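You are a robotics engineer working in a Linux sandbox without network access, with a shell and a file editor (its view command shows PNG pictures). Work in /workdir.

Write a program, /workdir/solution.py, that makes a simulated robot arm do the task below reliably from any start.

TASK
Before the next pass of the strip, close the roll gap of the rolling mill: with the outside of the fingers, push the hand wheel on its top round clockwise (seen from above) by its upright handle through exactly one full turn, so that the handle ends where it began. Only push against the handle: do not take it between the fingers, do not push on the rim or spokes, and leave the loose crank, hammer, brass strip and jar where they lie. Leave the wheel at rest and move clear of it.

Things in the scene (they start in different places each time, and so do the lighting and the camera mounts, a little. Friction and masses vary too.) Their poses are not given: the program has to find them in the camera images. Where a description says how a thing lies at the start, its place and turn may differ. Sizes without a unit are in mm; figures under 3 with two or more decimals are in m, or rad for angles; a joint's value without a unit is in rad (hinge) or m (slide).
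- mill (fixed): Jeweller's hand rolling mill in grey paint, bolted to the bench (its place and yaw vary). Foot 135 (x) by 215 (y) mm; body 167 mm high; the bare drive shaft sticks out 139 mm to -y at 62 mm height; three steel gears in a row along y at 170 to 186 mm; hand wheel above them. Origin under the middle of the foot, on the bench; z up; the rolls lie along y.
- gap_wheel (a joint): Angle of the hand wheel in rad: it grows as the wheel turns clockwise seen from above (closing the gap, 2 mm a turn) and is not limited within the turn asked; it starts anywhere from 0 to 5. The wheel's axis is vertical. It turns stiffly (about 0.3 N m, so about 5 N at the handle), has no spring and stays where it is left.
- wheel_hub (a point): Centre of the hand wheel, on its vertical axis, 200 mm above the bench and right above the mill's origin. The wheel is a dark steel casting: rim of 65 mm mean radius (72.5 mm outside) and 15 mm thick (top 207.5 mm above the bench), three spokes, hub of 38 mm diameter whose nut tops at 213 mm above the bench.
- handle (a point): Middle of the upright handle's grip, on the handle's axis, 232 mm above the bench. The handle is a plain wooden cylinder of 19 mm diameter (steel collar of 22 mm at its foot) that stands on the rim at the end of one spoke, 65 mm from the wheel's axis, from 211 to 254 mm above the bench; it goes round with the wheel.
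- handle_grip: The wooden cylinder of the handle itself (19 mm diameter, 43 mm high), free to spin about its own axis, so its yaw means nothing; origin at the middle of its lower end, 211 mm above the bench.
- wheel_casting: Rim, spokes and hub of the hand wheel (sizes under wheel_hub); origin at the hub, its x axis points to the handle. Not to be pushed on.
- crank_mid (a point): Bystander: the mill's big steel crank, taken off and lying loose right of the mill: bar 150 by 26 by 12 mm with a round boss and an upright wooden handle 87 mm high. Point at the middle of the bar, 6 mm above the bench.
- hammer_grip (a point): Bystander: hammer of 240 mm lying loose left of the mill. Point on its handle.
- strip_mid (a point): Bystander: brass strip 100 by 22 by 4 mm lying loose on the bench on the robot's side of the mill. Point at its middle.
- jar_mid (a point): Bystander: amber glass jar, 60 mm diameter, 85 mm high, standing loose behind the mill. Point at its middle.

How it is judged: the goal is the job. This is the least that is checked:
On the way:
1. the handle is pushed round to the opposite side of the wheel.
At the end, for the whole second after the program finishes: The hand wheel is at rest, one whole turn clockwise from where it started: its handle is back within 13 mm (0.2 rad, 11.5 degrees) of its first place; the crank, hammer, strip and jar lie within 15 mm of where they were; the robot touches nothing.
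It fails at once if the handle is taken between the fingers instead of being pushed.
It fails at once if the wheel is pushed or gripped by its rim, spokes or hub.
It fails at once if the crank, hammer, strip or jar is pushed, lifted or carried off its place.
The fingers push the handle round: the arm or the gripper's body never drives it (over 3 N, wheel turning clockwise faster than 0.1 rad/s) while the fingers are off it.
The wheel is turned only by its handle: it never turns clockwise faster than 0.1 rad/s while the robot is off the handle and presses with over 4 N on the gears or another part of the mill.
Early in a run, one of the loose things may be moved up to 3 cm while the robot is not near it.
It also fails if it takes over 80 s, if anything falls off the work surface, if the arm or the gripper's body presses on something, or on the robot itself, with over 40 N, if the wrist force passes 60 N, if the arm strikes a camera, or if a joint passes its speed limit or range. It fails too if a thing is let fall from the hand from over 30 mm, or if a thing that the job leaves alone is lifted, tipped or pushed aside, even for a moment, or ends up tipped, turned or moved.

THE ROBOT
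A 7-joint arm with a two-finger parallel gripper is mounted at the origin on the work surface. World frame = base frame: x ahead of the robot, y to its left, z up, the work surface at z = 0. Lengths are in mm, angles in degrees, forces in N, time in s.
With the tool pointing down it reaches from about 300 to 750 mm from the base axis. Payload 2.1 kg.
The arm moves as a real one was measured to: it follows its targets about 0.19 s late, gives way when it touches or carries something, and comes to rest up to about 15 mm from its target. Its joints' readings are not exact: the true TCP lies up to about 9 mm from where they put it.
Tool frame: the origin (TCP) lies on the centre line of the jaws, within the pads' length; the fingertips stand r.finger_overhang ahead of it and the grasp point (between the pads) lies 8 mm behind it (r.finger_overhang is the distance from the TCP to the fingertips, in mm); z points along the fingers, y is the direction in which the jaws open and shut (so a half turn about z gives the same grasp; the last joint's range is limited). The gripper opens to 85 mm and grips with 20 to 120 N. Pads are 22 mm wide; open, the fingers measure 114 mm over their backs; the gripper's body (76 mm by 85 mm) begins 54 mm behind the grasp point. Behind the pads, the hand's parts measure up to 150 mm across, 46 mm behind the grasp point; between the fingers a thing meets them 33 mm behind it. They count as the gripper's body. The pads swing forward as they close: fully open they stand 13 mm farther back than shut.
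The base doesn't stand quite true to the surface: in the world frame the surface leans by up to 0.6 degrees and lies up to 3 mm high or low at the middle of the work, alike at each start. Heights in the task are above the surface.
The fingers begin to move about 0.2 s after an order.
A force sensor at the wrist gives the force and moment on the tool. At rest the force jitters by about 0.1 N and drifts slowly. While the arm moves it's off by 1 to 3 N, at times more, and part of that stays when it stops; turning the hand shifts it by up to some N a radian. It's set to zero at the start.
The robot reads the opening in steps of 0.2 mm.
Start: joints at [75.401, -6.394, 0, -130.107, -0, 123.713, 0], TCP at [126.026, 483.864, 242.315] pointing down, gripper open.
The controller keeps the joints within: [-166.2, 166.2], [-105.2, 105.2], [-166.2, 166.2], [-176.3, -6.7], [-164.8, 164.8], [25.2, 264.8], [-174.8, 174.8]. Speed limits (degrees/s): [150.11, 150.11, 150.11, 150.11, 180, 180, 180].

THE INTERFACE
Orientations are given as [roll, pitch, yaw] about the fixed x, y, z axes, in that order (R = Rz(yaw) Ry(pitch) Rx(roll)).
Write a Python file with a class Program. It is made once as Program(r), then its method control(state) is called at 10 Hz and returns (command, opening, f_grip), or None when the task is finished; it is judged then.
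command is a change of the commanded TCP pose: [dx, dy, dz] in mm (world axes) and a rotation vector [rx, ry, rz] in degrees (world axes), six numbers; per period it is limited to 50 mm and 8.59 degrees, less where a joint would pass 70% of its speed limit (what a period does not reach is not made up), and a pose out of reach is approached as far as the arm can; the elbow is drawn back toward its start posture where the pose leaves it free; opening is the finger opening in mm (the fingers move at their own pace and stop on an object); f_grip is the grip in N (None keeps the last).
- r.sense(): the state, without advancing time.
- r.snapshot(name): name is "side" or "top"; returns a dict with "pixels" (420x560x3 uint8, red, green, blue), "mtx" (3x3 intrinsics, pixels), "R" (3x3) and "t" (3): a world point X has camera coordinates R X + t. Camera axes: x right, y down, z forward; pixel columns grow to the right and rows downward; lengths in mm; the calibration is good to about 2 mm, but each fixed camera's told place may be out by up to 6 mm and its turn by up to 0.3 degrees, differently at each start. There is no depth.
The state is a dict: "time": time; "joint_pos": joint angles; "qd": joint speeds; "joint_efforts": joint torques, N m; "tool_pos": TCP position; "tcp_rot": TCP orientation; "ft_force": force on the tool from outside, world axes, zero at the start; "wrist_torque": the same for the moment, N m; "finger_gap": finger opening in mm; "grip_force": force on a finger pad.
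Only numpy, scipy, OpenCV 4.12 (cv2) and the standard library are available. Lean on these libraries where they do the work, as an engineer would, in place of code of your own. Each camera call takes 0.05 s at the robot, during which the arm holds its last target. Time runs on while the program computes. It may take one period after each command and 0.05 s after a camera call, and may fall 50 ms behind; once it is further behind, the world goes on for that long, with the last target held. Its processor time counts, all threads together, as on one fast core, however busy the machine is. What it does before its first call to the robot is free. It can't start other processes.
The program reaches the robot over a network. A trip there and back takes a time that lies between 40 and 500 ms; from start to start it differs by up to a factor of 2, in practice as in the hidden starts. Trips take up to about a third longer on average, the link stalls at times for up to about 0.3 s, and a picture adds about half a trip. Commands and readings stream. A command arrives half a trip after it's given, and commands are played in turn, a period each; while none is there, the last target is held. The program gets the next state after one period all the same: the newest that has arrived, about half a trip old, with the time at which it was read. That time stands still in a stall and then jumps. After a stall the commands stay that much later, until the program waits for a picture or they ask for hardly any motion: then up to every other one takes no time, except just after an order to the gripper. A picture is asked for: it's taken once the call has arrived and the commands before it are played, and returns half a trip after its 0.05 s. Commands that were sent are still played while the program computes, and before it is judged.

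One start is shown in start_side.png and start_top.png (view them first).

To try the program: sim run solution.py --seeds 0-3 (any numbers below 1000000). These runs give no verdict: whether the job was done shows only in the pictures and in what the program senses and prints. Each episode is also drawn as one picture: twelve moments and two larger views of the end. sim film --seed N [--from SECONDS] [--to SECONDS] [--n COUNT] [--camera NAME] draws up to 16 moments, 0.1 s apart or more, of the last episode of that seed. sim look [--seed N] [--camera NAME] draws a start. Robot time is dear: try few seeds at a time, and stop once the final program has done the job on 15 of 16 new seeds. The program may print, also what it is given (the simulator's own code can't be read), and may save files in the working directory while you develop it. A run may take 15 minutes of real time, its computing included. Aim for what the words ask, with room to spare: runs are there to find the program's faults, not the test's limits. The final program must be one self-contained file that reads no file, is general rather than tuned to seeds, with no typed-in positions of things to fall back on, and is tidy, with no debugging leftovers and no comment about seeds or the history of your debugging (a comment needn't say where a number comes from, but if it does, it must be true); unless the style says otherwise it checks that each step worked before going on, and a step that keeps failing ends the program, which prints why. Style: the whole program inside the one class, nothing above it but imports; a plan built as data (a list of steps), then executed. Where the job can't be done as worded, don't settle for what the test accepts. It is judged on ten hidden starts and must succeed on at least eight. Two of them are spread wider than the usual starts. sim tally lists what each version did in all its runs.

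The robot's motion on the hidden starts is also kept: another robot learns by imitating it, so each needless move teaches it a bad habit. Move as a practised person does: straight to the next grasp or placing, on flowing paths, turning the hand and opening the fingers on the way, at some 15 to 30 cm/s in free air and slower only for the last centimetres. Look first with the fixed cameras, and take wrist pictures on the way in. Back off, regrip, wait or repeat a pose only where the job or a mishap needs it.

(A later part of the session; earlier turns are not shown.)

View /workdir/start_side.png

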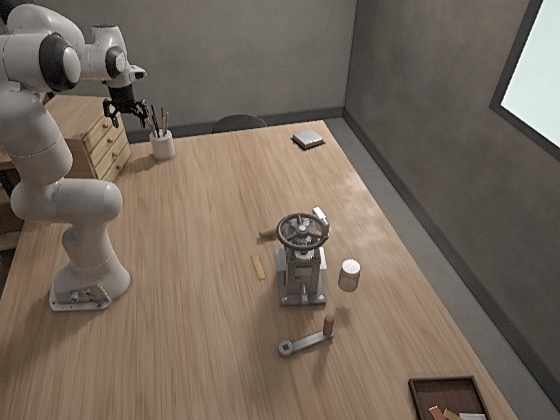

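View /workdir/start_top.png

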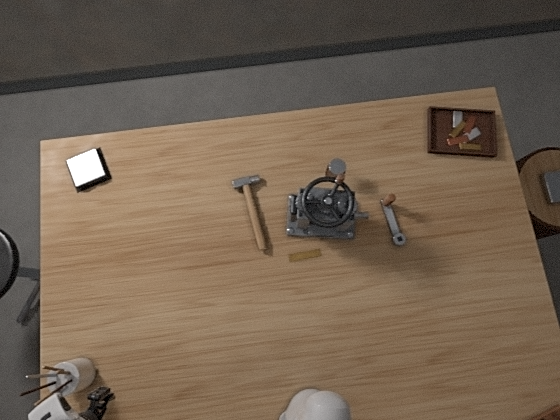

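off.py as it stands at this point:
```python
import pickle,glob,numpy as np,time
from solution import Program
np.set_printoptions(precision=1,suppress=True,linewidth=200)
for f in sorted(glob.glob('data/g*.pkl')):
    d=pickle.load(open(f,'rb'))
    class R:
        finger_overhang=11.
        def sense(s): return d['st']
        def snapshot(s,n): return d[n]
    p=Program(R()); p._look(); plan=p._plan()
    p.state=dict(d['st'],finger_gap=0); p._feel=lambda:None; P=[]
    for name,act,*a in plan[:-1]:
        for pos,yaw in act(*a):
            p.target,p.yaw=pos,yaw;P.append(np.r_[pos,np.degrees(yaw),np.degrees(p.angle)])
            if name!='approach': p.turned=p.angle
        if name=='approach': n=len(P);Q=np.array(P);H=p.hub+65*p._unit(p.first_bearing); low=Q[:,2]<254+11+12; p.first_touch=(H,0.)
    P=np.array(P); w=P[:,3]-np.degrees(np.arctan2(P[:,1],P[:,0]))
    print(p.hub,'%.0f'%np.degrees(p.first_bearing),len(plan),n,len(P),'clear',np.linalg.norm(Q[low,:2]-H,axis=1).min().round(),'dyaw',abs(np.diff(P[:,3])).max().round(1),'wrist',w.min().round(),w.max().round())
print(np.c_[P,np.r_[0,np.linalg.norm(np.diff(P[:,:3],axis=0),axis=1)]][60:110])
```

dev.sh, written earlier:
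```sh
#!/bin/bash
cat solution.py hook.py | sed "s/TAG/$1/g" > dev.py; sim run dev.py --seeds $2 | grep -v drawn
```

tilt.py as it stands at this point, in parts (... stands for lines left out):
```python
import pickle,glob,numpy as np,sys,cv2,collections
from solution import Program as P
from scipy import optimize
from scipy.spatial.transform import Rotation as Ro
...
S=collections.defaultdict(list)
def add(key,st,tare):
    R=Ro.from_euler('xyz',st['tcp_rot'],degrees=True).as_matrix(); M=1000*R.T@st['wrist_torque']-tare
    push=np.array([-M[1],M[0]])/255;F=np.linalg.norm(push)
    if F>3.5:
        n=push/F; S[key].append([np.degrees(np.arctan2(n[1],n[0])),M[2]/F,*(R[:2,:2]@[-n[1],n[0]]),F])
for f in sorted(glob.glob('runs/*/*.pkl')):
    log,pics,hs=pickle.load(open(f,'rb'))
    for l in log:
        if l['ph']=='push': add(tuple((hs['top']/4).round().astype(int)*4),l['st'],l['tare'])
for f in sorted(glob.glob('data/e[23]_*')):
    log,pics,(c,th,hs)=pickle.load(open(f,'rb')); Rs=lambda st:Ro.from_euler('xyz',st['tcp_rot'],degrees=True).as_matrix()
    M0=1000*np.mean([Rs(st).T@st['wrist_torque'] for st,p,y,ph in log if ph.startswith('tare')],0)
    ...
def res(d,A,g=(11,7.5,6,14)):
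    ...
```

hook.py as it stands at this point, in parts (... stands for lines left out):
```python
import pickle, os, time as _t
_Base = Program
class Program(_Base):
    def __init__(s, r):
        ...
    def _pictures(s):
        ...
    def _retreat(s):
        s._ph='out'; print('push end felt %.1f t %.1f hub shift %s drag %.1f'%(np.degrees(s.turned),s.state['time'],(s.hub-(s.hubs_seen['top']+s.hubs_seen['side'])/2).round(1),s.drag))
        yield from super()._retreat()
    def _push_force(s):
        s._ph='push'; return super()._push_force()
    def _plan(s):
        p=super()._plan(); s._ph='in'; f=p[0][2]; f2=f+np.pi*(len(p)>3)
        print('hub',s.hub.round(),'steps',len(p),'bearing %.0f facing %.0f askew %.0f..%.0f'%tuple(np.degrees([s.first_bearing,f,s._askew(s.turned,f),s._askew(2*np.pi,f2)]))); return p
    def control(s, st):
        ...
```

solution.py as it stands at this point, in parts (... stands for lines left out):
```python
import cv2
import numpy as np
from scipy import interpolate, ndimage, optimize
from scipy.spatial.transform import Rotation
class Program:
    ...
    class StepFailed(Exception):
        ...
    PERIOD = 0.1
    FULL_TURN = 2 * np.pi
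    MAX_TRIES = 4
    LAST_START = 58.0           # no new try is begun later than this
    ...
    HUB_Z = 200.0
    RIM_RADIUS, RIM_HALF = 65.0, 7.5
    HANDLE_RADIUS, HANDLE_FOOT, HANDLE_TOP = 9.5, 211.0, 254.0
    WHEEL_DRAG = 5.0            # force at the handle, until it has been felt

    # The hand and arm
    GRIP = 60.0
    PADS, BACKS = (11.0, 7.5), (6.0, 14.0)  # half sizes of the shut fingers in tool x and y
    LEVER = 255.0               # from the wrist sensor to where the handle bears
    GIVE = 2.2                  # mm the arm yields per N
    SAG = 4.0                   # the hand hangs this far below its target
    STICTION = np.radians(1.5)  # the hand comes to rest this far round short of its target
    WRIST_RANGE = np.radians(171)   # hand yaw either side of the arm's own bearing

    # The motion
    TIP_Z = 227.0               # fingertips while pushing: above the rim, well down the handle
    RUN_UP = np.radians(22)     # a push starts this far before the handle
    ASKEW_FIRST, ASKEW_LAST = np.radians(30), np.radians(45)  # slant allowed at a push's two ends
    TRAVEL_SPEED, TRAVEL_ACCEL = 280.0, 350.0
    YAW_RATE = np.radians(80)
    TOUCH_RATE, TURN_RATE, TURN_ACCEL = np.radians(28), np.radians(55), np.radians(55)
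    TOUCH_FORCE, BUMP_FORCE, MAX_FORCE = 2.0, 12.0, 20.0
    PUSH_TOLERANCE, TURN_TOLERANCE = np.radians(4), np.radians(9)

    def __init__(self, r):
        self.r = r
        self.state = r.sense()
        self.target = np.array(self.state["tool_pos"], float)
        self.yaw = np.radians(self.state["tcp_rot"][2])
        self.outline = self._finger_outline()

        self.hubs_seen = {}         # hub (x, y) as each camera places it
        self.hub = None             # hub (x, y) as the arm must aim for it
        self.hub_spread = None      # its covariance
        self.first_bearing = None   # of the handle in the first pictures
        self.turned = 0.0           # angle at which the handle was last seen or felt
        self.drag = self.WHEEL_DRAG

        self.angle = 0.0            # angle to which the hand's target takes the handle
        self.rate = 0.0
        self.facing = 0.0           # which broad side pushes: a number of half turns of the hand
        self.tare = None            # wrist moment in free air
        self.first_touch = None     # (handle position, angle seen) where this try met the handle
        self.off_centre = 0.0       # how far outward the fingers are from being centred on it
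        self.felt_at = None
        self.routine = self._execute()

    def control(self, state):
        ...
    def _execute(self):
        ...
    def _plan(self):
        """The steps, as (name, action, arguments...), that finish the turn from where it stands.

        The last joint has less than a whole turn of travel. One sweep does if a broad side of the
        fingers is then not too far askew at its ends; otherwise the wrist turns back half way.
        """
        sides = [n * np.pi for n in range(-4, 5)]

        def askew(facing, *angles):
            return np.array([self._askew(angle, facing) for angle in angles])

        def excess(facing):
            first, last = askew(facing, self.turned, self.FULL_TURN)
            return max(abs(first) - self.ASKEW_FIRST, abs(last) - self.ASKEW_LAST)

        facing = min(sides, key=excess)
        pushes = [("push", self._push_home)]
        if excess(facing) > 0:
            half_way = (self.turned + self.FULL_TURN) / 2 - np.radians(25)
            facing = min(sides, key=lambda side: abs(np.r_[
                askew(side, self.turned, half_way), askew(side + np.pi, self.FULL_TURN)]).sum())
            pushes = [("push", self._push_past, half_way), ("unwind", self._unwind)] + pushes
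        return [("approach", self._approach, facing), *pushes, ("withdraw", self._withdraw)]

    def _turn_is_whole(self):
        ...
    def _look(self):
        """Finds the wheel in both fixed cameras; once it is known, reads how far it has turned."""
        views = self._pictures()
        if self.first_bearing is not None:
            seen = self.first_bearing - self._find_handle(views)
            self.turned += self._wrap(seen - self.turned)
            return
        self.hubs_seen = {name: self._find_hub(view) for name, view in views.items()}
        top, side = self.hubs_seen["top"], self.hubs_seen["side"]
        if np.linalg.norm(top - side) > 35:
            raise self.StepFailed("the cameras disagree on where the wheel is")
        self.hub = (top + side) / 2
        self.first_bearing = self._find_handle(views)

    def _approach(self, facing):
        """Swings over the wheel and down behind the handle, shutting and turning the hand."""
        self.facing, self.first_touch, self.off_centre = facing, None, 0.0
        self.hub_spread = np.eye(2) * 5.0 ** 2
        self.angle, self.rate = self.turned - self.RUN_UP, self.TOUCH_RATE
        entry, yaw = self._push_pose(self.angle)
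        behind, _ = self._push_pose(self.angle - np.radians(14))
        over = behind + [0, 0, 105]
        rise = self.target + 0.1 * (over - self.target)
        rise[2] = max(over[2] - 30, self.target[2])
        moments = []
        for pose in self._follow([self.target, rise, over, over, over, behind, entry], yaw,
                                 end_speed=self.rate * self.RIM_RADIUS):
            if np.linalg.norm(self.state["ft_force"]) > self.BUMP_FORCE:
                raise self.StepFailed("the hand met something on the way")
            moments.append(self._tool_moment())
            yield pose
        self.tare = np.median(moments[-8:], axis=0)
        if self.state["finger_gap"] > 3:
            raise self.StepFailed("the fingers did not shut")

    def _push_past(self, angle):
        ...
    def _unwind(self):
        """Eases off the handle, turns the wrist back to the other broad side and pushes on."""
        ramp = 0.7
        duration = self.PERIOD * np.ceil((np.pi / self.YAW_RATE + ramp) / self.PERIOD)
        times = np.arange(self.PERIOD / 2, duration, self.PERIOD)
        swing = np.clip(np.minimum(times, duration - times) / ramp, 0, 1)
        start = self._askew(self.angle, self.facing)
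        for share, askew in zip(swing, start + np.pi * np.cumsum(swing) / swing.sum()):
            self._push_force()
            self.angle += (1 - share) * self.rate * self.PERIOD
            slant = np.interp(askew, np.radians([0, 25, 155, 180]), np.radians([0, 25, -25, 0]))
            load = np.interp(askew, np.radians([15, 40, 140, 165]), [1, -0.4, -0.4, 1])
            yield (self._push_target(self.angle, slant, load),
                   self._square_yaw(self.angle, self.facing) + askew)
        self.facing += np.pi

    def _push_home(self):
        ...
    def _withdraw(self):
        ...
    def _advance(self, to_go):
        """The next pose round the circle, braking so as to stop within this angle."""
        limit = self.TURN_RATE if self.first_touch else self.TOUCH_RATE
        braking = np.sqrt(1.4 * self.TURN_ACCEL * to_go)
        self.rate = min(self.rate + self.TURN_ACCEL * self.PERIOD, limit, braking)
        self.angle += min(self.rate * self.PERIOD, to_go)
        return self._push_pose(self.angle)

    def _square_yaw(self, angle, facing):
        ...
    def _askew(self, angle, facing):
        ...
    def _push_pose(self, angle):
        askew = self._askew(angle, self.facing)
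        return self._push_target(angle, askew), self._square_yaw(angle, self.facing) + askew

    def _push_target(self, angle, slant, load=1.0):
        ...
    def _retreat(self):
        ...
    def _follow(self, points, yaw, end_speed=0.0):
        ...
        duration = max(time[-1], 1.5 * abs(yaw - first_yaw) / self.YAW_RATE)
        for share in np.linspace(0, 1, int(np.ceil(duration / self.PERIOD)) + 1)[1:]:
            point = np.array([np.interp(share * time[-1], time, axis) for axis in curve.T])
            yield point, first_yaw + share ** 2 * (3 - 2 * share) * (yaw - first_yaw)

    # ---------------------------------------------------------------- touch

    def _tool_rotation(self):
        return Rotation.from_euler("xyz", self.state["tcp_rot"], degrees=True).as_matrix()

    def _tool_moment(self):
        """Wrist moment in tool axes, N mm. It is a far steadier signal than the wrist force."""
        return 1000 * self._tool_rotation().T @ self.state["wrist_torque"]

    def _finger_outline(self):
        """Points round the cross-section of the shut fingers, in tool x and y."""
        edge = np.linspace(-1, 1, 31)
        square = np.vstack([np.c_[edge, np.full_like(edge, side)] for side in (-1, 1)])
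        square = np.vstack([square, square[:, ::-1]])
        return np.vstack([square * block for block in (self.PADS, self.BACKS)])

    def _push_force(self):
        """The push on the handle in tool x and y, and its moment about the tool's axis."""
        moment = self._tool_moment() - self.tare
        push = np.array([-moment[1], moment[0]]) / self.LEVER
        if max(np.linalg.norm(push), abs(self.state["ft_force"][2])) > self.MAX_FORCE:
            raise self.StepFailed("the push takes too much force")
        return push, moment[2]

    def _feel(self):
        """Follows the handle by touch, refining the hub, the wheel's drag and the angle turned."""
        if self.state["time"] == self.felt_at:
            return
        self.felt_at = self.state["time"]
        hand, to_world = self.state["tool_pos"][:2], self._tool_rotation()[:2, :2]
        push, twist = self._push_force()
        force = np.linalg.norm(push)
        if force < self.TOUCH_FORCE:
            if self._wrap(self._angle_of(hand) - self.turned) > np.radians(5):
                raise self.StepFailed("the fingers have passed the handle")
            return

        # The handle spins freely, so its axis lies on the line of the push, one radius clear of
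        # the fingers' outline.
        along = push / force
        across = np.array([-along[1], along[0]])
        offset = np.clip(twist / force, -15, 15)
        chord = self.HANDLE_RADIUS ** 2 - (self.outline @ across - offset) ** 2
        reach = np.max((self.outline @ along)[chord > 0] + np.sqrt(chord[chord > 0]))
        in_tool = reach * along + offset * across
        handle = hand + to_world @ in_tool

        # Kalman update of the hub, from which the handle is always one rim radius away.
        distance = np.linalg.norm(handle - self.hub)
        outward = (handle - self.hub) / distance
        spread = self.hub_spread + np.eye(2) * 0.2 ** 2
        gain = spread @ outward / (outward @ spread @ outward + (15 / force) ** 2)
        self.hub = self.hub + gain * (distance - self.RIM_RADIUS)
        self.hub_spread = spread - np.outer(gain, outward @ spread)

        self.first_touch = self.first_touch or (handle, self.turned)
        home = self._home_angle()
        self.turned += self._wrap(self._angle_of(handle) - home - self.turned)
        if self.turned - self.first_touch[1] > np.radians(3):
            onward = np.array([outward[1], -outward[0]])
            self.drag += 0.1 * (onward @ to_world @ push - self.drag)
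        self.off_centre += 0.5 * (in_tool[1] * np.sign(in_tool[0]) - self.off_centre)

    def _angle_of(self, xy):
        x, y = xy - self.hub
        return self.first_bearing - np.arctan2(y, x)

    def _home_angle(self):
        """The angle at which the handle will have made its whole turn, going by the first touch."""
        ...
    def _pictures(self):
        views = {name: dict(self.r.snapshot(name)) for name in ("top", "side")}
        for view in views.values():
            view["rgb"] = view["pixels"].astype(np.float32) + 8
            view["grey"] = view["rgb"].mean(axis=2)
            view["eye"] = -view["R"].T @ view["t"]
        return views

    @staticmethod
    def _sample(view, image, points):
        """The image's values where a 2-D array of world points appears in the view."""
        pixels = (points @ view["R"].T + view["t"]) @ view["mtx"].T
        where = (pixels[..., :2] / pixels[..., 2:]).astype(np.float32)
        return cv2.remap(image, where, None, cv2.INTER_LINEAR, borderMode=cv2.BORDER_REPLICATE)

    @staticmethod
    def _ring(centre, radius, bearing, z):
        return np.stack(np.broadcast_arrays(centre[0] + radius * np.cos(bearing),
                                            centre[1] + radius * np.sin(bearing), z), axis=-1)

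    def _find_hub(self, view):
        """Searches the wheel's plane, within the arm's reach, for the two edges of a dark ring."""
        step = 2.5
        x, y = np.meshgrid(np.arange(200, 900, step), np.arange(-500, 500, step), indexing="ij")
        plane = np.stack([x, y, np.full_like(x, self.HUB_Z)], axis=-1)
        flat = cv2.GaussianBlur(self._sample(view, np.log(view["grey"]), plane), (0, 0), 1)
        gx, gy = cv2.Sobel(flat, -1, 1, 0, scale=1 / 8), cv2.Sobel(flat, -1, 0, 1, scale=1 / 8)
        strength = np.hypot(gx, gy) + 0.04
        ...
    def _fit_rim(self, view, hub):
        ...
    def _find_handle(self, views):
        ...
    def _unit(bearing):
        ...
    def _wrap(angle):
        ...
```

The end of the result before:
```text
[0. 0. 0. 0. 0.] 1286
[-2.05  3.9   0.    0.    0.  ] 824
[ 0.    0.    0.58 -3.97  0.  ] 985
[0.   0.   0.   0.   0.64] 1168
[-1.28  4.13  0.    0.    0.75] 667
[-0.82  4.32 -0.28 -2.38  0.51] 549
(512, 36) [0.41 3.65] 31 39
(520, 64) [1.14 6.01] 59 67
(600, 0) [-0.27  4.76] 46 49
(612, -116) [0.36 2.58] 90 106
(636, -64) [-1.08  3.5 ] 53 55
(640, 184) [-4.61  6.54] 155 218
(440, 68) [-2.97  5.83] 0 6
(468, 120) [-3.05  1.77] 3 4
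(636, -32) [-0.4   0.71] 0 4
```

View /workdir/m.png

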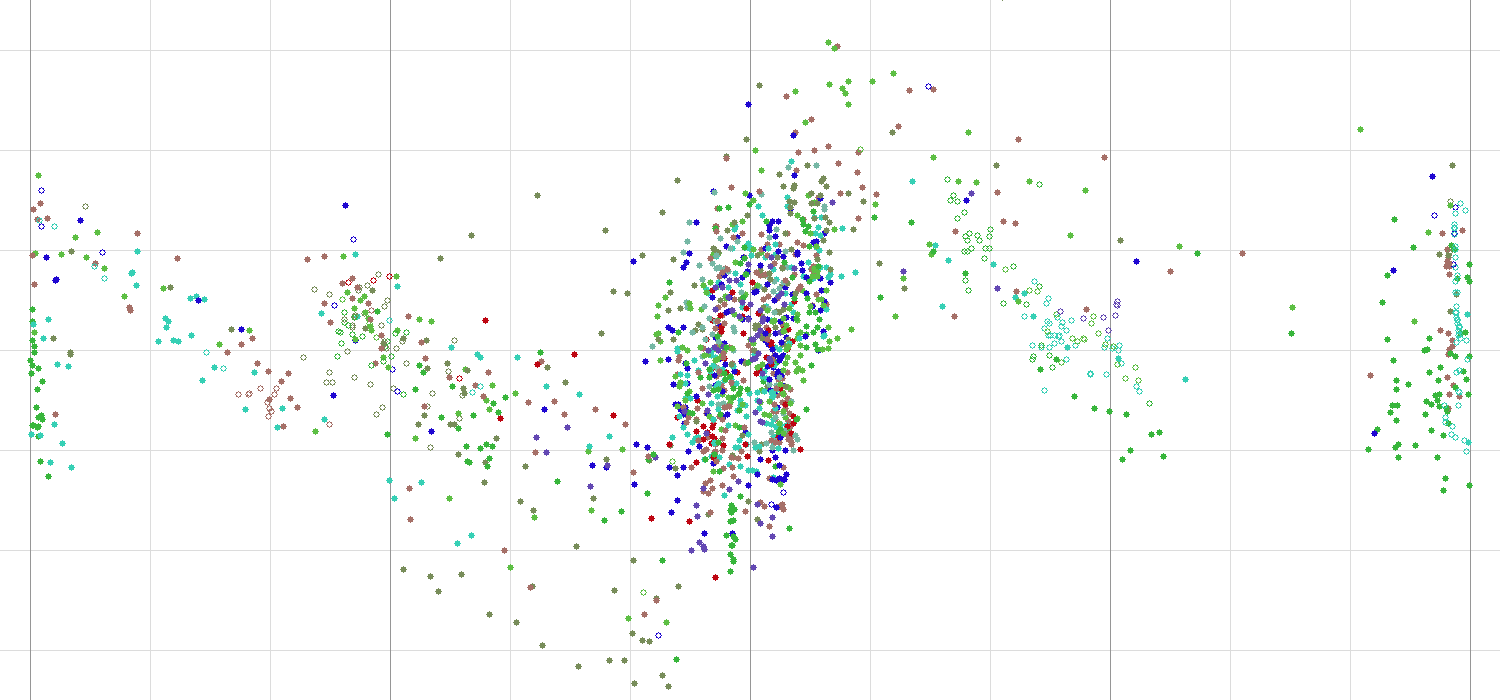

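```bash
cd /workdir; cat > t14.py <<'E'
import pickle,glob,numpy as np,sys,cv2,collections
from scipy.spatial.transform import Rotation as Ro
S=collections.defaultdict(list)
for f in sorted(glob.glob('runs/*/*.pkl')):
    log,pics,hs=pickle.load(open(f,'rb'))
    for l in log:
        st=l['st'];R=Ro.from_euler('xyz',st['tcp_rot'],degrees=True).as_matrix(); M=1000*R.T@st['wrist_torque']
        if np.hypot(*M[:2])<260: S[f.split('/')[-1]].append([np.degrees(l['yaw']),*M,st['joint_pos'][6]])
T=[]
for k,A in S.items():
    im=np.full((320,640,3),255,'u1');A=np.array(A)
    for g in range(-15,16,5): cv2.line(im,(0,160-g*10),(640,160-g*10),(220,220,220))
    for a in A:
        x=int(320+a[4]*1.7)
        for v,c in((a[1],(0,0,255)),(a[2],(0,160,0)),(a[3]*5,(0,0,0))): cv2.circle(im,(x,int(160-v)),1,c,-1)
    cv2.putText(im,k,(5,15),0,.5,(0,0,0));T.append(im)
while len(T)%3:T.append(0*im)
cv2.imwrite('m.png',np.vstack([np.hstack(T[i:i+3]) for i in range(0,len(T),3)]))
E
python3 t14.py
```

View /workdir/m.png

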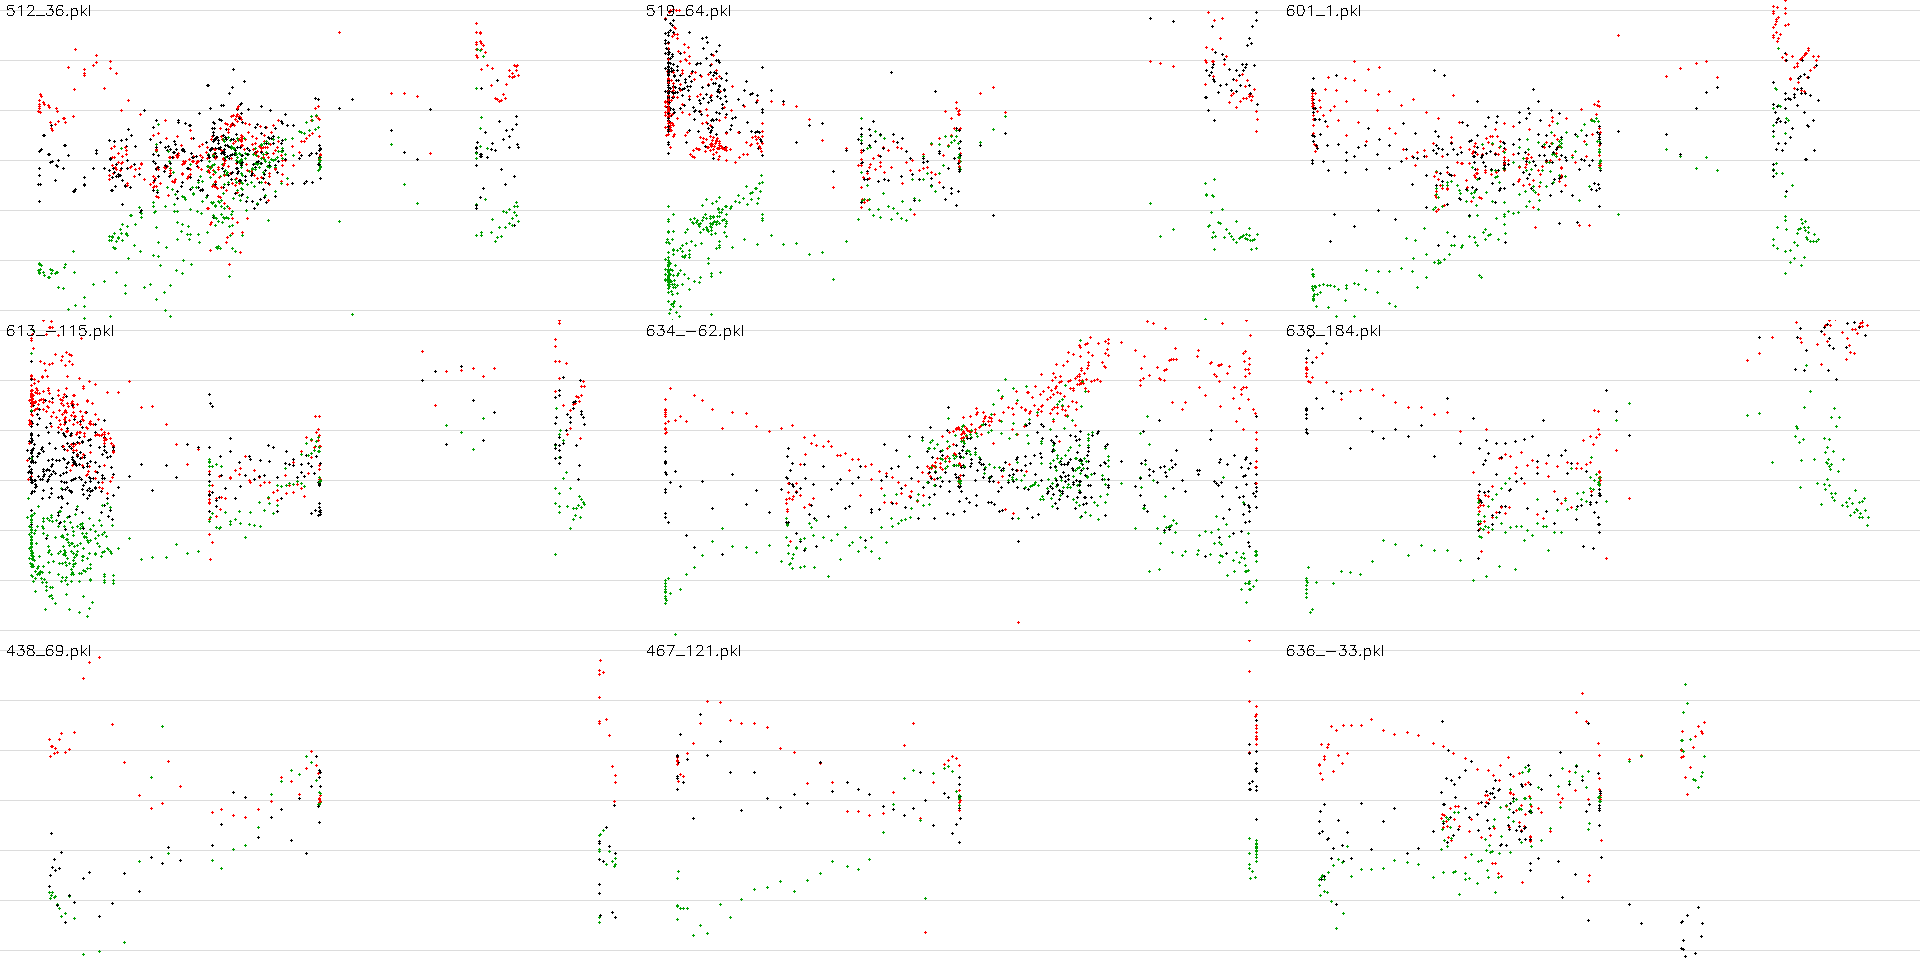

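```bash
cd /workdir; cat > cal.py <<'E'
import pickle,glob,numpy as np,sys,cv2,collections
from scipy import optimize
from scipy.spatial.transform import Rotation as Ro
from solution import Program as P
np.set_printoptions(precision=1,suppress=True,linewidth=200)
D=collections.defaultdict(list);HS={}
for f in sorted(glob.glob('runs/'+(sys.argv[1] if len(sys.argv)>1 else '*')+'/*.pkl')):
    log,pics,hs=pickle.load(open(f,'rb')); k=f.split('/')[-1]; HS[k]=hs
    for l in log:
        st=l['st'];R=Ro.from_euler('xyz',st['tcp_rot'],degrees=True).as_matrix(); D[k].append((R,1000*R.T@st['wrist_torque'],st['tool_pos'],np.radians(st['tcp_rot'][2]-75.4),l['ph']))
S=[]
for j,(k,L) in enumerate(D.items()):
    B=lambda y:np.array([1,1-np.cos(y),np.sin(y)])
    fr=[(B(y),M) for R,M,p,y,ph in L if np.hypot(*M[:2])<230]; X=np.array([a for a,b in fr]);Y=np.array([b for a,b in fr])
    W=np.linalg.solve(X.T@X+np.eye(3)*.5,X.T@Y); print(k,W.T.ravel(),(Y-X@W).std(0))
    for R,M,p,y,ph in L:
        M=M-B(y)@W; push=np.array([-M[1],M[0]])/255;F=np.linalg.norm(push)
        if F>3.5 and ph=='push':
            n=push/F; ac=np.array([-n[1],n[0]]); az=np.arctan2(p[1],p[0]); T=np.array([[np.cos(az),np.sin(az)],[-np.sin(az),np.cos(az)]])
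            S.append([np.degrees(np.arctan2(n[1],n[0])),M[2]/F,*(T@R[:2,:2]@ac),*ac,push[1]*ac[1],F,j,*p[:2],*(R[:2,:2]@n),*(R[:2,:2]@ac)])
A=np.array(S)
def corr(p,A): return A[:,1]-A[:,2:4]@p[:2]-A[:,4:6]@p[2:4]+p[4]*A[:,6]
def res(p,A,g=(11,7.5,6,14)):
    n=(A[:,0]+90)%180-90; s=np.sign(n); a=np.radians(abs(n)); off=s*corr(p,A); n=abs(n)
    pad=g[1]*np.cos(a)-g[0]*np.sin(a); rib=g[3]*np.cos(a)-g[2]*np.sin(a)
    lo=np.where(n<7,-g[1],np.where(n<62,pad,rib)); hi=np.where(n>83,g[2],rib); lo=np.where(n>83,-g[2],lo)
    return off-np.clip(off,lo,hi)
for mask in([0,0,0,0,0],[1,1,1,1,1],[1,1,0,0,0],[1,1,0,0,1]):
    m=np.array(mask); f=optimize.least_squares(lambda p:res(p*m,A),np.zeros(5),loss='soft_l1'); print(f.x*m,round(f.cost))
p=f.x*m; E=[]
for j,k in enumerate(D):
    B=A[A[:,8]==j]; g=optimize.least_squares(lambda d:np.r_[res(np.r_[d,p[2:]],B),.1*(d-p[:2])],p[:2],loss='soft_l1')
    C=B[abs((B[:,0]+90)%180-90)<8]; H=C[:,9:11]+20.5*C[:,11:13]+corr(np.r_[p[:4],0],C)[:,None]*C[:,13:15]; hs=HS[k]; c0=(hs['top']+hs['side'])/2
    h=optimize.least_squares(lambda q:np.linalg.norm(H-c0-q[:2],axis=1)-q[2],[0,0,65],loss='soft_l1'); az=np.arctan2(c0[1],c0[0]); T=np.array([[np.cos(az),np.sin(az)],[-np.sin(az),np.cos(az)]])
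    E.append(np.r_[T@(c0+h.x[:2]-hs['top']),T@(c0+h.x[:2]-hs['side']),T@h.x[:2]])
    print(k,'d',g.x,round(g.cost),'aim-cam',E[-1],'R %.1f rms %.1f'%(h.x[2],h.fun.std()))
print(np.mean(E,0),np.std(E,0))
im=np.full((700,1500,3),255,'u1')
for g in range(-15,16,5): cv2.line(im,(0,350-g*20),(1500,350-g*20),(220,220,220))
for g in range(-90,91,15): cv2.line(im,(750+g*8,0),(750+g*8,700),(220,220,220) if g%45 else (150,150,150))
rng=np.random.default_rng(1);cols=rng.integers(0,220,(99,3)).tolist()
for a,o in zip(A,corr(p,A)): cv2.circle(im,(int(750+8*((a[0]+90)%180-90)),int(350-20*o)),3,cols[int(a[8])],-1 if a[7]<7 else 1)
cv2.imwrite('m.png',im)
E
python3 cal.py
```

View /workdir/m.png

```text
512_36.pkl [ -0.7  49.6  -0.1 -24.3 -17.2 -68.8   1.4  -0.   -3.1] [30.  39.3  5. ]
519_64.pkl [  4.7  48.5   0.1 -12.2 -14.4 -66.    0.1   9.5   4.8] [33.7 30.5  5.3]
601_1.pkl [ -0.5  57.1  -0.3 -20.8 -14.6 -90.8  -0.3   5.1  -0.9] [26.5 39.8  6.3]
613_-115.pkl [  3.3  50.9  34.9 -17.3  17.7 -64.    0.2   7.2  -2.4] [33.4 40.9  5.5]
634_-62.pkl [  3.1  56.2  11.8 -24.3  -1.4 -66.2  -1.1   0.7  -2.3] [27.8 29.   5. ]
638_184.pkl [  -1.3   77.9   19.5  -19.2   17.9 -101.    -1.9   18.2   -2. ] [24.7 26.   6.2]
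438_69.pkl [   6.9   45.7   -5.2   19.4   -6.3 -111.5    1.5   -3.1  -13.5] [34.3 42.2  5.2]
467_121.pkl [   8.6   45.7    2.4   13.5   18.8 -125.9   -1.8    2.2    4.7] [38.1 23.1  4.7]
636_-33.pkl [ -6.4  48.5  24.1 -28.1  13.9 -59.5  -0.1 -15.9   5. ] [31.7 27.6  5.1]
[0. 0. 0. 0. 0.] 792
[-2.5  4.4 -0.7 -0.3  0.7] 118
[-2.3  4.1  0.   0.   0. ] 199
[-2.4  4.1  0.   0.   0.7] 128
512_36.pkl d [-2.3  3.2] 11 aim-cam [ -4.3  -7.5  -1.9 -10.4  -3.1  -9. ] R 65.7 rms 1.3
519_64.pkl d [-1.5  5. ] 11 aim-cam [  6.9 -17.    4.1  -1.2   5.5  -9.1] R 65.5 rms 1.3
601_1.pkl d [-1.6  4.3] 30 aim-cam [ 7.4 -7.3  6.3 -5.3  6.9 -6.3] R 65.2 rms 1.2
613_-115.pkl d [-3.2  3.2] 7 aim-cam [-2.3 -8.6  2.  -6.7 -0.1 -7.7] R 65.3 rms 1.1
634_-62.pkl d [-3.   4.7] 22 aim-cam [ 0.1 -3.9 -2.2 -4.1 -1.1 -4. ] R 64.9 rms 1.2
638_184.pkl d [-2.7  5.2] 24 aim-cam [  3.3  -7.4   1.9 -13.2   2.6 -10.3] R 65.9 rms 1.2
438_69.pkl d [-2.4  4.1] 0 aim-cam [ 1.6 -4.1  2.1  1.7  1.8 -1.2] R 64.9 rms 1.3
467_121.pkl d [-3.7  2.6] 1 aim-cam [  3.9  -6.3   3.2 -10.7   3.6  -8.5] R 65.0 rms 1.2
636_-33.pkl d [-3.6  6.9] 0 aim-cam [  3.7  -7.2  -1.1 -13.7   1.3 -10.4] R 65.1 rms 1.0
[ 2.3 -7.7  1.6 -7.1  1.9 -7.4] [3.7 3.6 2.7 5.  3.  2.9]
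```

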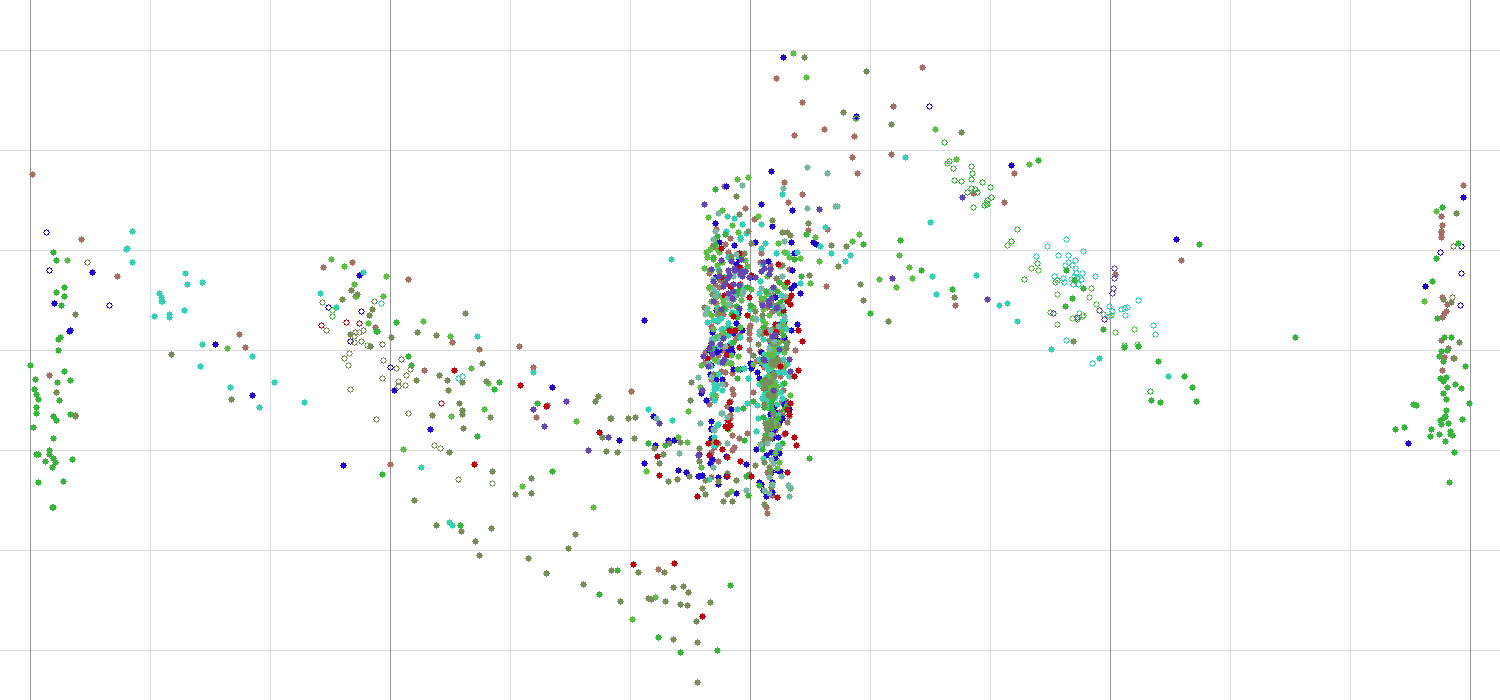

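```bash
cd /workdir; cp solution.py v2.py; python3 - <<'E'
s=open('solution.py').read()
def rep(a,b):
    global s
    assert s.count(a)==1,(s.count(a),a); s=s.replace(a,b)
rep('''    PADS, BACKS = (11.0, 7.5), (6.0, 14.0)  # half sizes of the shut fingers in tool x and y
    LEVER = 255.0               # from the wrist sensor to where the handle bears
''','''    PADS, BACKS = (11.0, 7.5), (6.0, 14.0)  # half sizes of the shut fingers in tool x and y
    FLEX = 0.7                  # mm the fingers yield per N along tool y
    LEVER = 255.0               # from the wrist sensor to where the handle bears
    WEIGHT_MOMENT = 65.0        # N mm from the hand's off-centre weight
    # Measured errors of the joint readings, (away from the base, to the left): where the fingers
    # really are, and the share of that which comes from the hand leaning.
    FINGER_ERROR, LEAN_ERROR = (-1.9, 7.4), (-2.4, 4.1)
''')
rep("    ASKEW_FIRST, ASKEW_LAST =","    EASE_RATE = np.radians(10)\n    ASKEW_FIRST, ASKEW_LAST =")
rep("TOUCH_FORCE, BUMP_FORCE, MAX_FORCE = 2.0,","FREE_FORCE, TOUCH_FORCE, BUMP_FORCE, MAX_FORCE = 0.8, 2.0,")
rep('''        self.yaw = np.radians(self.state["tcp_rot"][2])
''','''        self.yaw = self.start_yaw = np.radians(self.state["tcp_rot"][2])
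''')
rep('''        self.hub_spread = None      # its covariance
''','''        self.bias = np.zeros(2)     # of the moment about the tool's axis, by hand yaw
        self.spread = np.diag([3.5, 3.5, 10, 10]) ** 2  # covariance of hub and bias
''')
rep('''        self.facing = 0.0           # which broad side pushes: a number of half turns of the hand
        self.tare = None            # wrist moment in free air
''','''        self.facing = 0.0           # which side pushes, as a turn of the hand
''')
rep('''        self.felt_at = None
''','''        self.cornered = 0.0         # 0: the handle is on the flat, 1: it is round a corner
        self.felt_at = None
''')
rep("self.hub = (top + side) / 2","self.hub = (top + side) / 2 - self.FINGER_ERROR @ self._arm_axes(top)")
rep('''        self.facing, self.first_touch, self.off_centre = facing, None, 0.0
        self.hub_spread = np.eye(2) * 5.0 ** 2
''','''        self.facing, self.first_touch, self.off_centre, self.cornered = facing, None, 0.0, 0.0
''')
rep('''        moments = []
''','')
rep('''            moments.append(self._tool_moment())
            yield pose
        self.tare = np.median(moments[-8:], axis=0)
''','''            self._read_wrist()
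            yield pose
''')
rep('''            self._push_force()
''','''            self._read_wrist()
''')
rep('''        limit = self.TURN_RATE if self.first_touch else self.TOUCH_RATE
''','''        limit = self.TURN_RATE if self.first_touch else self.TOUCH_RATE
        limit += self.cornered * (self.EASE_RATE - limit)
''')
rep('''        return self._push_target(angle, askew), self._square_yaw(angle, self.facing) + askew
''','''        return (self._push_target(angle, askew, load=1 - 0.6 * self.cornered),
                self._square_yaw(angle, self.facing) + askew)
''')
rep('''        sides = [n * np.pi for n in range(-4, 5)]
''','''        sides = [n * np.pi / 2 for n in range(-8, 9)]
''')
rep("askew(side + np.pi, self.FULL_TURN)","askew(side + np.pi / 2, self.FULL_TURN)")
rep('''np.ceil((np.pi / self.YAW_RATE''','''np.ceil((np.pi / 2 / self.YAW_RATE''')
rep("start + np.pi * np.cumsum","start + np.pi / 2 * np.cumsum")
rep("np.radians([0, 25, 155, 180]), np.radians([0, 25, -25, 0])","np.radians([0, 20, 70, 90]), np.radians([0, 20, -20, 0])")
rep("np.radians([15, 40, 140, 165]), [1, -0.4, -0.4, 1]","np.radians([8, 28, 62, 82]), [1, -0.3, -0.3, 1]")
rep("self.facing += np.pi\n","self.facing += np.pi / 2\n")
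a=s.index("    def _tool_rotation("); b=s.index("    def _finger_outline(")
s=s[:a]+s[b:]
a=s.index("    def _push_force("); b=s.index("    def _angle_of(")
s=s[:a]+'''    def _read_wrist(self):
        """The push in tool x and y and its twist about tool z, both from the wrist moment, which
        is far steadier than the wrist force. In free air the twist's bias is learnt."""
        rotation = Rotation.from_euler("xyz", self.state["tcp_rot"], degrees=True).as_matrix()
        moment = 1000 * rotation.T @ self.state["wrist_torque"]
        swing = np.radians(self.state["tcp_rot"][2]) - self.start_yaw
        by_yaw = np.array([1 - np.cos(swing), np.sin(swing)])
        push = (np.array([-moment[1], moment[0]]) - self.WEIGHT_MOMENT * by_yaw[::-1]) / self.LEVER
        twist = moment[2] - self.bias @ by_yaw
        if max(np.linalg.norm(push), abs(self.state["ft_force"][2])) > self.MAX_FORCE:
            raise self.StepFailed("the push takes too much force")
        if np.linalg.norm(push) < self.FREE_FORCE:
            self._kalman_update(twist, np.r_[0, 0, by_yaw], noise=7.0)
        return push, twist, by_yaw, rotation[:2, :2]

    def _kalman_update(self, residual, sensitivity, noise):
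        gain = self.spread @ sensitivity / (sensitivity @ self.spread @ sensitivity + noise ** 2)
        self.hub, self.bias = self.hub + gain[:2] * residual, self.bias + gain[2:] * residual
        self.spread = self.spread - np.outer(gain, sensitivity @ self.spread)

    def _feel(self):
        """Follows the handle by touch, refining the hub, the wheel's drag and the angle turned."""
        if self.state["time"] == self.felt_at:
            return
        self.felt_at = self.state["time"]
        hand = self.state["tool_pos"][:2]
        push, twist, by_yaw, to_world = self._read_wrist()
        force = np.linalg.norm(push)
        if force < self.TOUCH_FORCE:
            if self._wrap(self._angle_of(hand) - self.turned) > np.radians(5):
                raise self.StepFailed("the fingers have passed the handle")
            self.cornered *= 0.6
            return

        # The handle spins freely, so its axis lies on the line of the push, one radius clear of
        # the fingers' outline.
        along = push / force
        across = np.array([-along[1], along[0]])
        lean = self.LEAN_ERROR @ self._arm_axes(hand) @ to_world
        flex = np.array([0, -self.FLEX * push[1]])
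        offset = np.clip(twist / force - (lean + flex) @ across, -15, 15)
        chord = self.HANDLE_RADIUS ** 2 - (self.outline @ across - offset) ** 2
        reach = np.max((self.outline @ along)[chord > 0] + np.sqrt(chord[chord > 0]))
        on_fingers = reach * along + offset * across
        handle = hand + to_world @ (on_fingers + flex)

        side, edge = self._unit(self.facing), self._unit(self.facing + np.pi / 2)
        deflection = abs(np.degrees(np.arctan2(along @ edge, along @ side)))
        self.cornered += 0.6 * (np.interp(deflection, [10, 30], [0, 1]) - self.cornered)
        self.off_centre += 0.4 * (on_fingers @ edge - self.off_centre)

        # The handle is always one rim radius from the hub.
        distance = np.linalg.norm(handle - self.hub)
        outward = (handle - self.hub) / distance
        self.spread[:2, :2] += np.eye(2) * 0.1 ** 2
        self._kalman_update(distance - self.RIM_RADIUS,
                            np.r_[outward, outward @ to_world @ across * by_yaw / force],
                            noise=8 / force + deflection / 15)

        self.first_touch = self.first_touch or (handle, self.turned)
        self.turned += self._wrap(self._angle_of(handle) - self._home_angle() - self.turned)
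        if self.turned - self.first_touch[1] > np.radians(3):
            onward = np.array([outward[1], -outward[0]])
            self.drag += 0.1 * (onward @ to_world @ push - self.drag)

'''+s[b:]
rep('''    @staticmethod
    def _unit(''','''    @staticmethod
    def _arm_axes(xy):
        """Rows: the directions away from the base and to the left, at this point."""
        x, y = xy / np.linalg.norm(xy)
        return np.array([[x, y], [-y, x]])

    @staticmethod
    def _unit(''')
open('solution.py','w').write(s)
h=open('hook.py').read()
h=h.replace("def _push_force(s):\n        s._ph='push'; return super()._push_force()","def _feel(s):\n        s._ph='push'; return super()._feel()").replace("'tare',","'bias','cornered',").replace("f+np.pi*(len","f+np.pi/2*(len").replace("drag %.1f'%(","bias %s drag %.1f'%(").replace(",s.drag)",",s.bias.round(),s.drag)")
open('hook.py','w').write(h)
E
cat > an.py <<'E'
import pickle,numpy as np,cv2,sys,glob
from solution import Program as P
from scipy import optimize
from scipy.spatial.transform import Rotation as Ro
np.set_printoptions(precision=1,suppress=True,linewidth=200)
def table(f):
    log,pics,hs=pickle.load(open(f,'rb')); rows=[]
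    def rd(l):
        st=l['st'];R=Ro.from_euler('xyz',st['tcp_rot'],degrees=True).as_matrix(); y=np.radians(st['tcp_rot'][2]-75.4); B=np.array([1-np.cos(y),np.sin(y)]); M=1000*R.T@st['wrist_torque']
        return R,(np.array([-M[1],M[0]])-65*B[::-1])/255,M[2],B
    fr=[rd(l) for l in log]; fr=[x for x in fr if np.linalg.norm(x[1])<.7]; X=np.array([x[3] for x in fr]); C=np.linalg.inv(X.T@X+.3*np.eye(2)); b=C@X.T@[x[2] for x in fr]
    L=[l for l in log if l['ph']=='push']; c=L[-1]['hub']; b=L[-1]['bias']
    for l in L:
        st=l['st'];R,push,Mz,B=rd(l);F=np.linalg.norm(push);al=push/F;ac=np.array([-al[1],al[0]]);w=R[:2,:2]@push
        off=(Mz-b@B)/max(F,1)-P.LEAN_ERROR@P._arm_axes(c)@R[:2,:2]@ac+.7*push[1]*ac[1]
        br=l['first_bearing']-l['turned']-l['home']; et=P._unit(br-np.pi/2)
        X=st['tool_pos'][:2]+2.2*w; gam=np.arctan2(*(R[:2,:2].T@et)[::-1]); n=np.arctan2(push[1],push[0])
        rows.append([st['time'],np.degrees(l['turned']),np.degrees(l['angle']),F,np.degrees(P._wrap(gam-l['facing'])),np.degrees(P._wrap(n-l['facing'])),off,np.linalg.norm(X-c)-66,np.linalg.norm(l['target'][:2]-c)-66,st['tool_pos'][2],l['off_centre'],st['joint_pos'][6],*(l['hub']-c),l['cornered'],st['ft_force'][2]])
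    return np.array(rows),log
if __name__=='__main__':
  if sys.argv[1].endswith('pkl'):
    print('t turned angle F gam n off e ecmd z offc j7 dc dc cornered Fz');print(np.array2string(table(sys.argv[1])[0],threshold=99999))
  else:
    T=[]
    for f in sorted(glob.glob(sys.argv[1]+'/*.pkl')):
        r,log=table(f); im=np.full((300,640,3),255,'u1'); t=np.arange(len(r))*5+10
        for g in range(-15,16,5): cv2.line(im,(0,150-g*10),(640,150-g*10),(225,225,225) if g else (150,150,150))
        on=r[:,3]>2
        for v,col in((r[:,3],(0,0,0)),(r[:,4]/9,(200,200,0)),(r[:,5]/9*on,(255,0,0)),(r[:,6]*on,(0,160,0)),(r[:,7],(0,0,255)),(r[:,8],(180,180,255)),(r[:,14]*4-14,(200,0,200))):
            cv2.polylines(im,[np.c_[t,150-v*10].astype('i4')],False,col,1,cv2.LINE_AA)
        cv2.putText(im,f+' face %.0f..%.0f'%(np.degrees([l for l in log if l['ph']=='push'][0]['facing']),np.degrees(log[-1]['facing'])),(5,15),0,.5,(0,0,0)); T.append(im)
    while len(T)%3: T.append(T[0]*0)
    cv2.imwrite('m.png',np.vstack([np.hstack(T[i:i+3]) for i in range(0,len(T),3)]))
E
python3 off.py | head -16; ./dev.sh d 0-8; python3 an.py runs/d
```

View /workdir/m.png

```text
[524.5  50.1] 308 5 36 124 clear 34.0 dyaw 7.5 wrist -144.0 147.0
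[ 611.9 -123.3] 123 5 38 126 clear 34.0 dyaw 7.5 wrist -141.0 155.0
[513.5  30.6] 176 3 34 110 clear 34.0 dyaw 5.5 wrist -173.0 170.0
[636.4 -70. ] 342 3 40 116 clear 35.0 dyaw 5.5 wrist -170.0 172.0
[642.7 180.6] 332 5 36 124 clear 34.0 dyaw 7.5 wrist -132.0 160.0
[603.7  -6.5] 164 3 36 112 clear 35.0 dyaw 5.5 wrist -172.0 170.0
[471.1 116.6] 265 3 33 109 clear 34.0 dyaw 5.5 wrist -171.0 172.0
[640.6 -37.9] 53 5 37 125 clear 35.0 dyaw 7.5 wrist -130.0 162.0
[704.9  23.9] 184 3 39 115 clear 33.0 dyaw 5.5 wrist -172.0 170.0
[442.2  60.1] 112 3 30 106 clear 30.0 dyaw 5.5 wrist -172.0 170.0
[ 612.1 -126. ] 184 3 40 116 clear 30.0 dyaw 5.5 wrist -163.0 171.0
[508.1  21.5] 292 5 36 124 clear 34.0 dyaw 7.5 wrist -156.0 136.0
[448.5 230.3] 268 3 30 106 clear 35.0 dyaw 5.8 wrist -171.0 172.0
[631.3 221.2] 327 5 35 123 clear 34.0 dyaw 7.5 wrist -140.0 152.0
[ 620.1 -156.1] 167 3 41 117 clear 33.0 dyaw 5.5 wrist -172.0 170.0
[652.2 158.8] 171 3 34 110 clear 35.0 dyaw 5.5 wrist -172.0 170.0
seed 0: ran (17.43 s)
  peaks (forces smoothed over 0.04 s; joint_speed as a share of its limit): {'wrist_N': 5.51, 'joint_speed': 0.41}
  printed:
    hub [ 612. -123.] steps 5 bearing 123 facing 90 askew 0..0
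    push end felt 356.2 t 13.5 hub shift [-1.6 -6. ] bias [ 8. -1.] drag 5.3
    done: the wheel has turned 355 degrees clockwise
seed 1: ran (17.46 s)
  peaks (forces smoothed over 0.04 s; joint_speed as a share of its limit): {'wrist_N': 5.69, 'joint_speed': 0.41}
  printed:
    hub [525.  50.] steps 5 bearing 308 facing -90 askew 0..0
    push end felt 356.1 t 13.3 hub shift [ 7.3 -8.1] bias [10.  8.] drag 5.2
    done: the wheel has turned 358 degrees clockwise
seed 2: ran (15.86 s)
  peaks (forces smoothed over 0.04 s; joint_speed as a share of its limit): {'wrist_N': 5.89, 'joint_speed': 0.56}
  printed:
    hub [513.  31.] steps 3 bearing 176 facing 90 askew -3..15
    push end felt 356.0 t 11.8 hub shift [-2.1 -8.8] bias [-2. -0.] drag 4.9
    done: the wheel has turned 360 degrees clockwise
seed 3: ran (16.75 s)
  peaks (forces smoothed over 0.04 s; joint_speed as a share of its limit): {'wrist_N': 5.44, 'joint_speed': 0.69}
  printed:
    hub [636. -70.] steps 3 bearing 342 facing -90 askew 0..21
    push end felt 356.3 t 12.4 hub shift [-1.1 -3.8] bias [ 1. -4.] drag 5.0
    done: the wheel has turned 359 degrees clockwise
seed 4: ran (17.04 s)
  peaks (forces smoothed over 0.04 s; joint_speed as a share of its limit): {'wrist_N': 6.6, 'joint_speed': 0.7}
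  printed:
    hub [604.  -6.] steps 3 bearing 164 facing 90 askew 0..24
    push end felt 356.5 t 12.7 hub shift [ 6.8 -5.8] bias [2. 2.] drag 5.0
    done: the wheel has turned 362 degrees clockwise
seed 5: ran (17.71 s)
  peaks (forces smoothed over 0.04 s; joint_speed as a share of its limit): {'wrist_N': 5.6, 'joint_speed': 0.4}
  printed:
    hub [643. 181.] steps 5 bearing 332 facing -90 askew 0..0
    push end felt 357.5 t 13.5 hub shift [ 4.  -9.5] bias [11.  1.] drag 4.9
    done: the wheel has turned 360 degrees clockwise
seed 6: ran (17.77 s)
  peaks (forces smoothed over 0.04 s; joint_speed as a share of its limit): {'wrist_N': 5.73, 'joint_speed': 0.42}
  printed:
    hub [641. -38.] steps 5 bearing 53 facing 180 askew 0..0
    push end felt 356.9 t 13.7 hub shift [ 0.9 -9.7] bias [-18.   5.] drag 5.1
    done: the wheel has turned 363 degrees clockwise
seed 7: ran (16.62 s)
  peaks (forces smoothed over 0.04 s; joint_speed as a share of its limit): {'wrist_N': 5.56, 'joint_speed': 0.67}
  printed:
    hub [471. 117.] steps 3 bearing 265 facing 0 askew 0..20
    push end felt 357.5 t 12.1 hub shift [ 5.8 -7.7] bias [0. 5.] drag 5.3
    done: the wheel has turned 365 degrees clockwise
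seed 8: ran (16.92 s)
  peaks (forces smoothed over 0.04 s; joint_speed as a share of its limit): {'wrist_N': 6.68, 'joint_speed': 0.45}
  printed:
    hub [442.  60.] steps 3 bearing 112 facing 180 askew -16..2
    push end felt 356.9 t 12.7 hub shift [ 2.7 -1.5] bias [ -0. -15.] drag 4.9
    done: the wheel has turned 363 degrees clockwise
9 run
```

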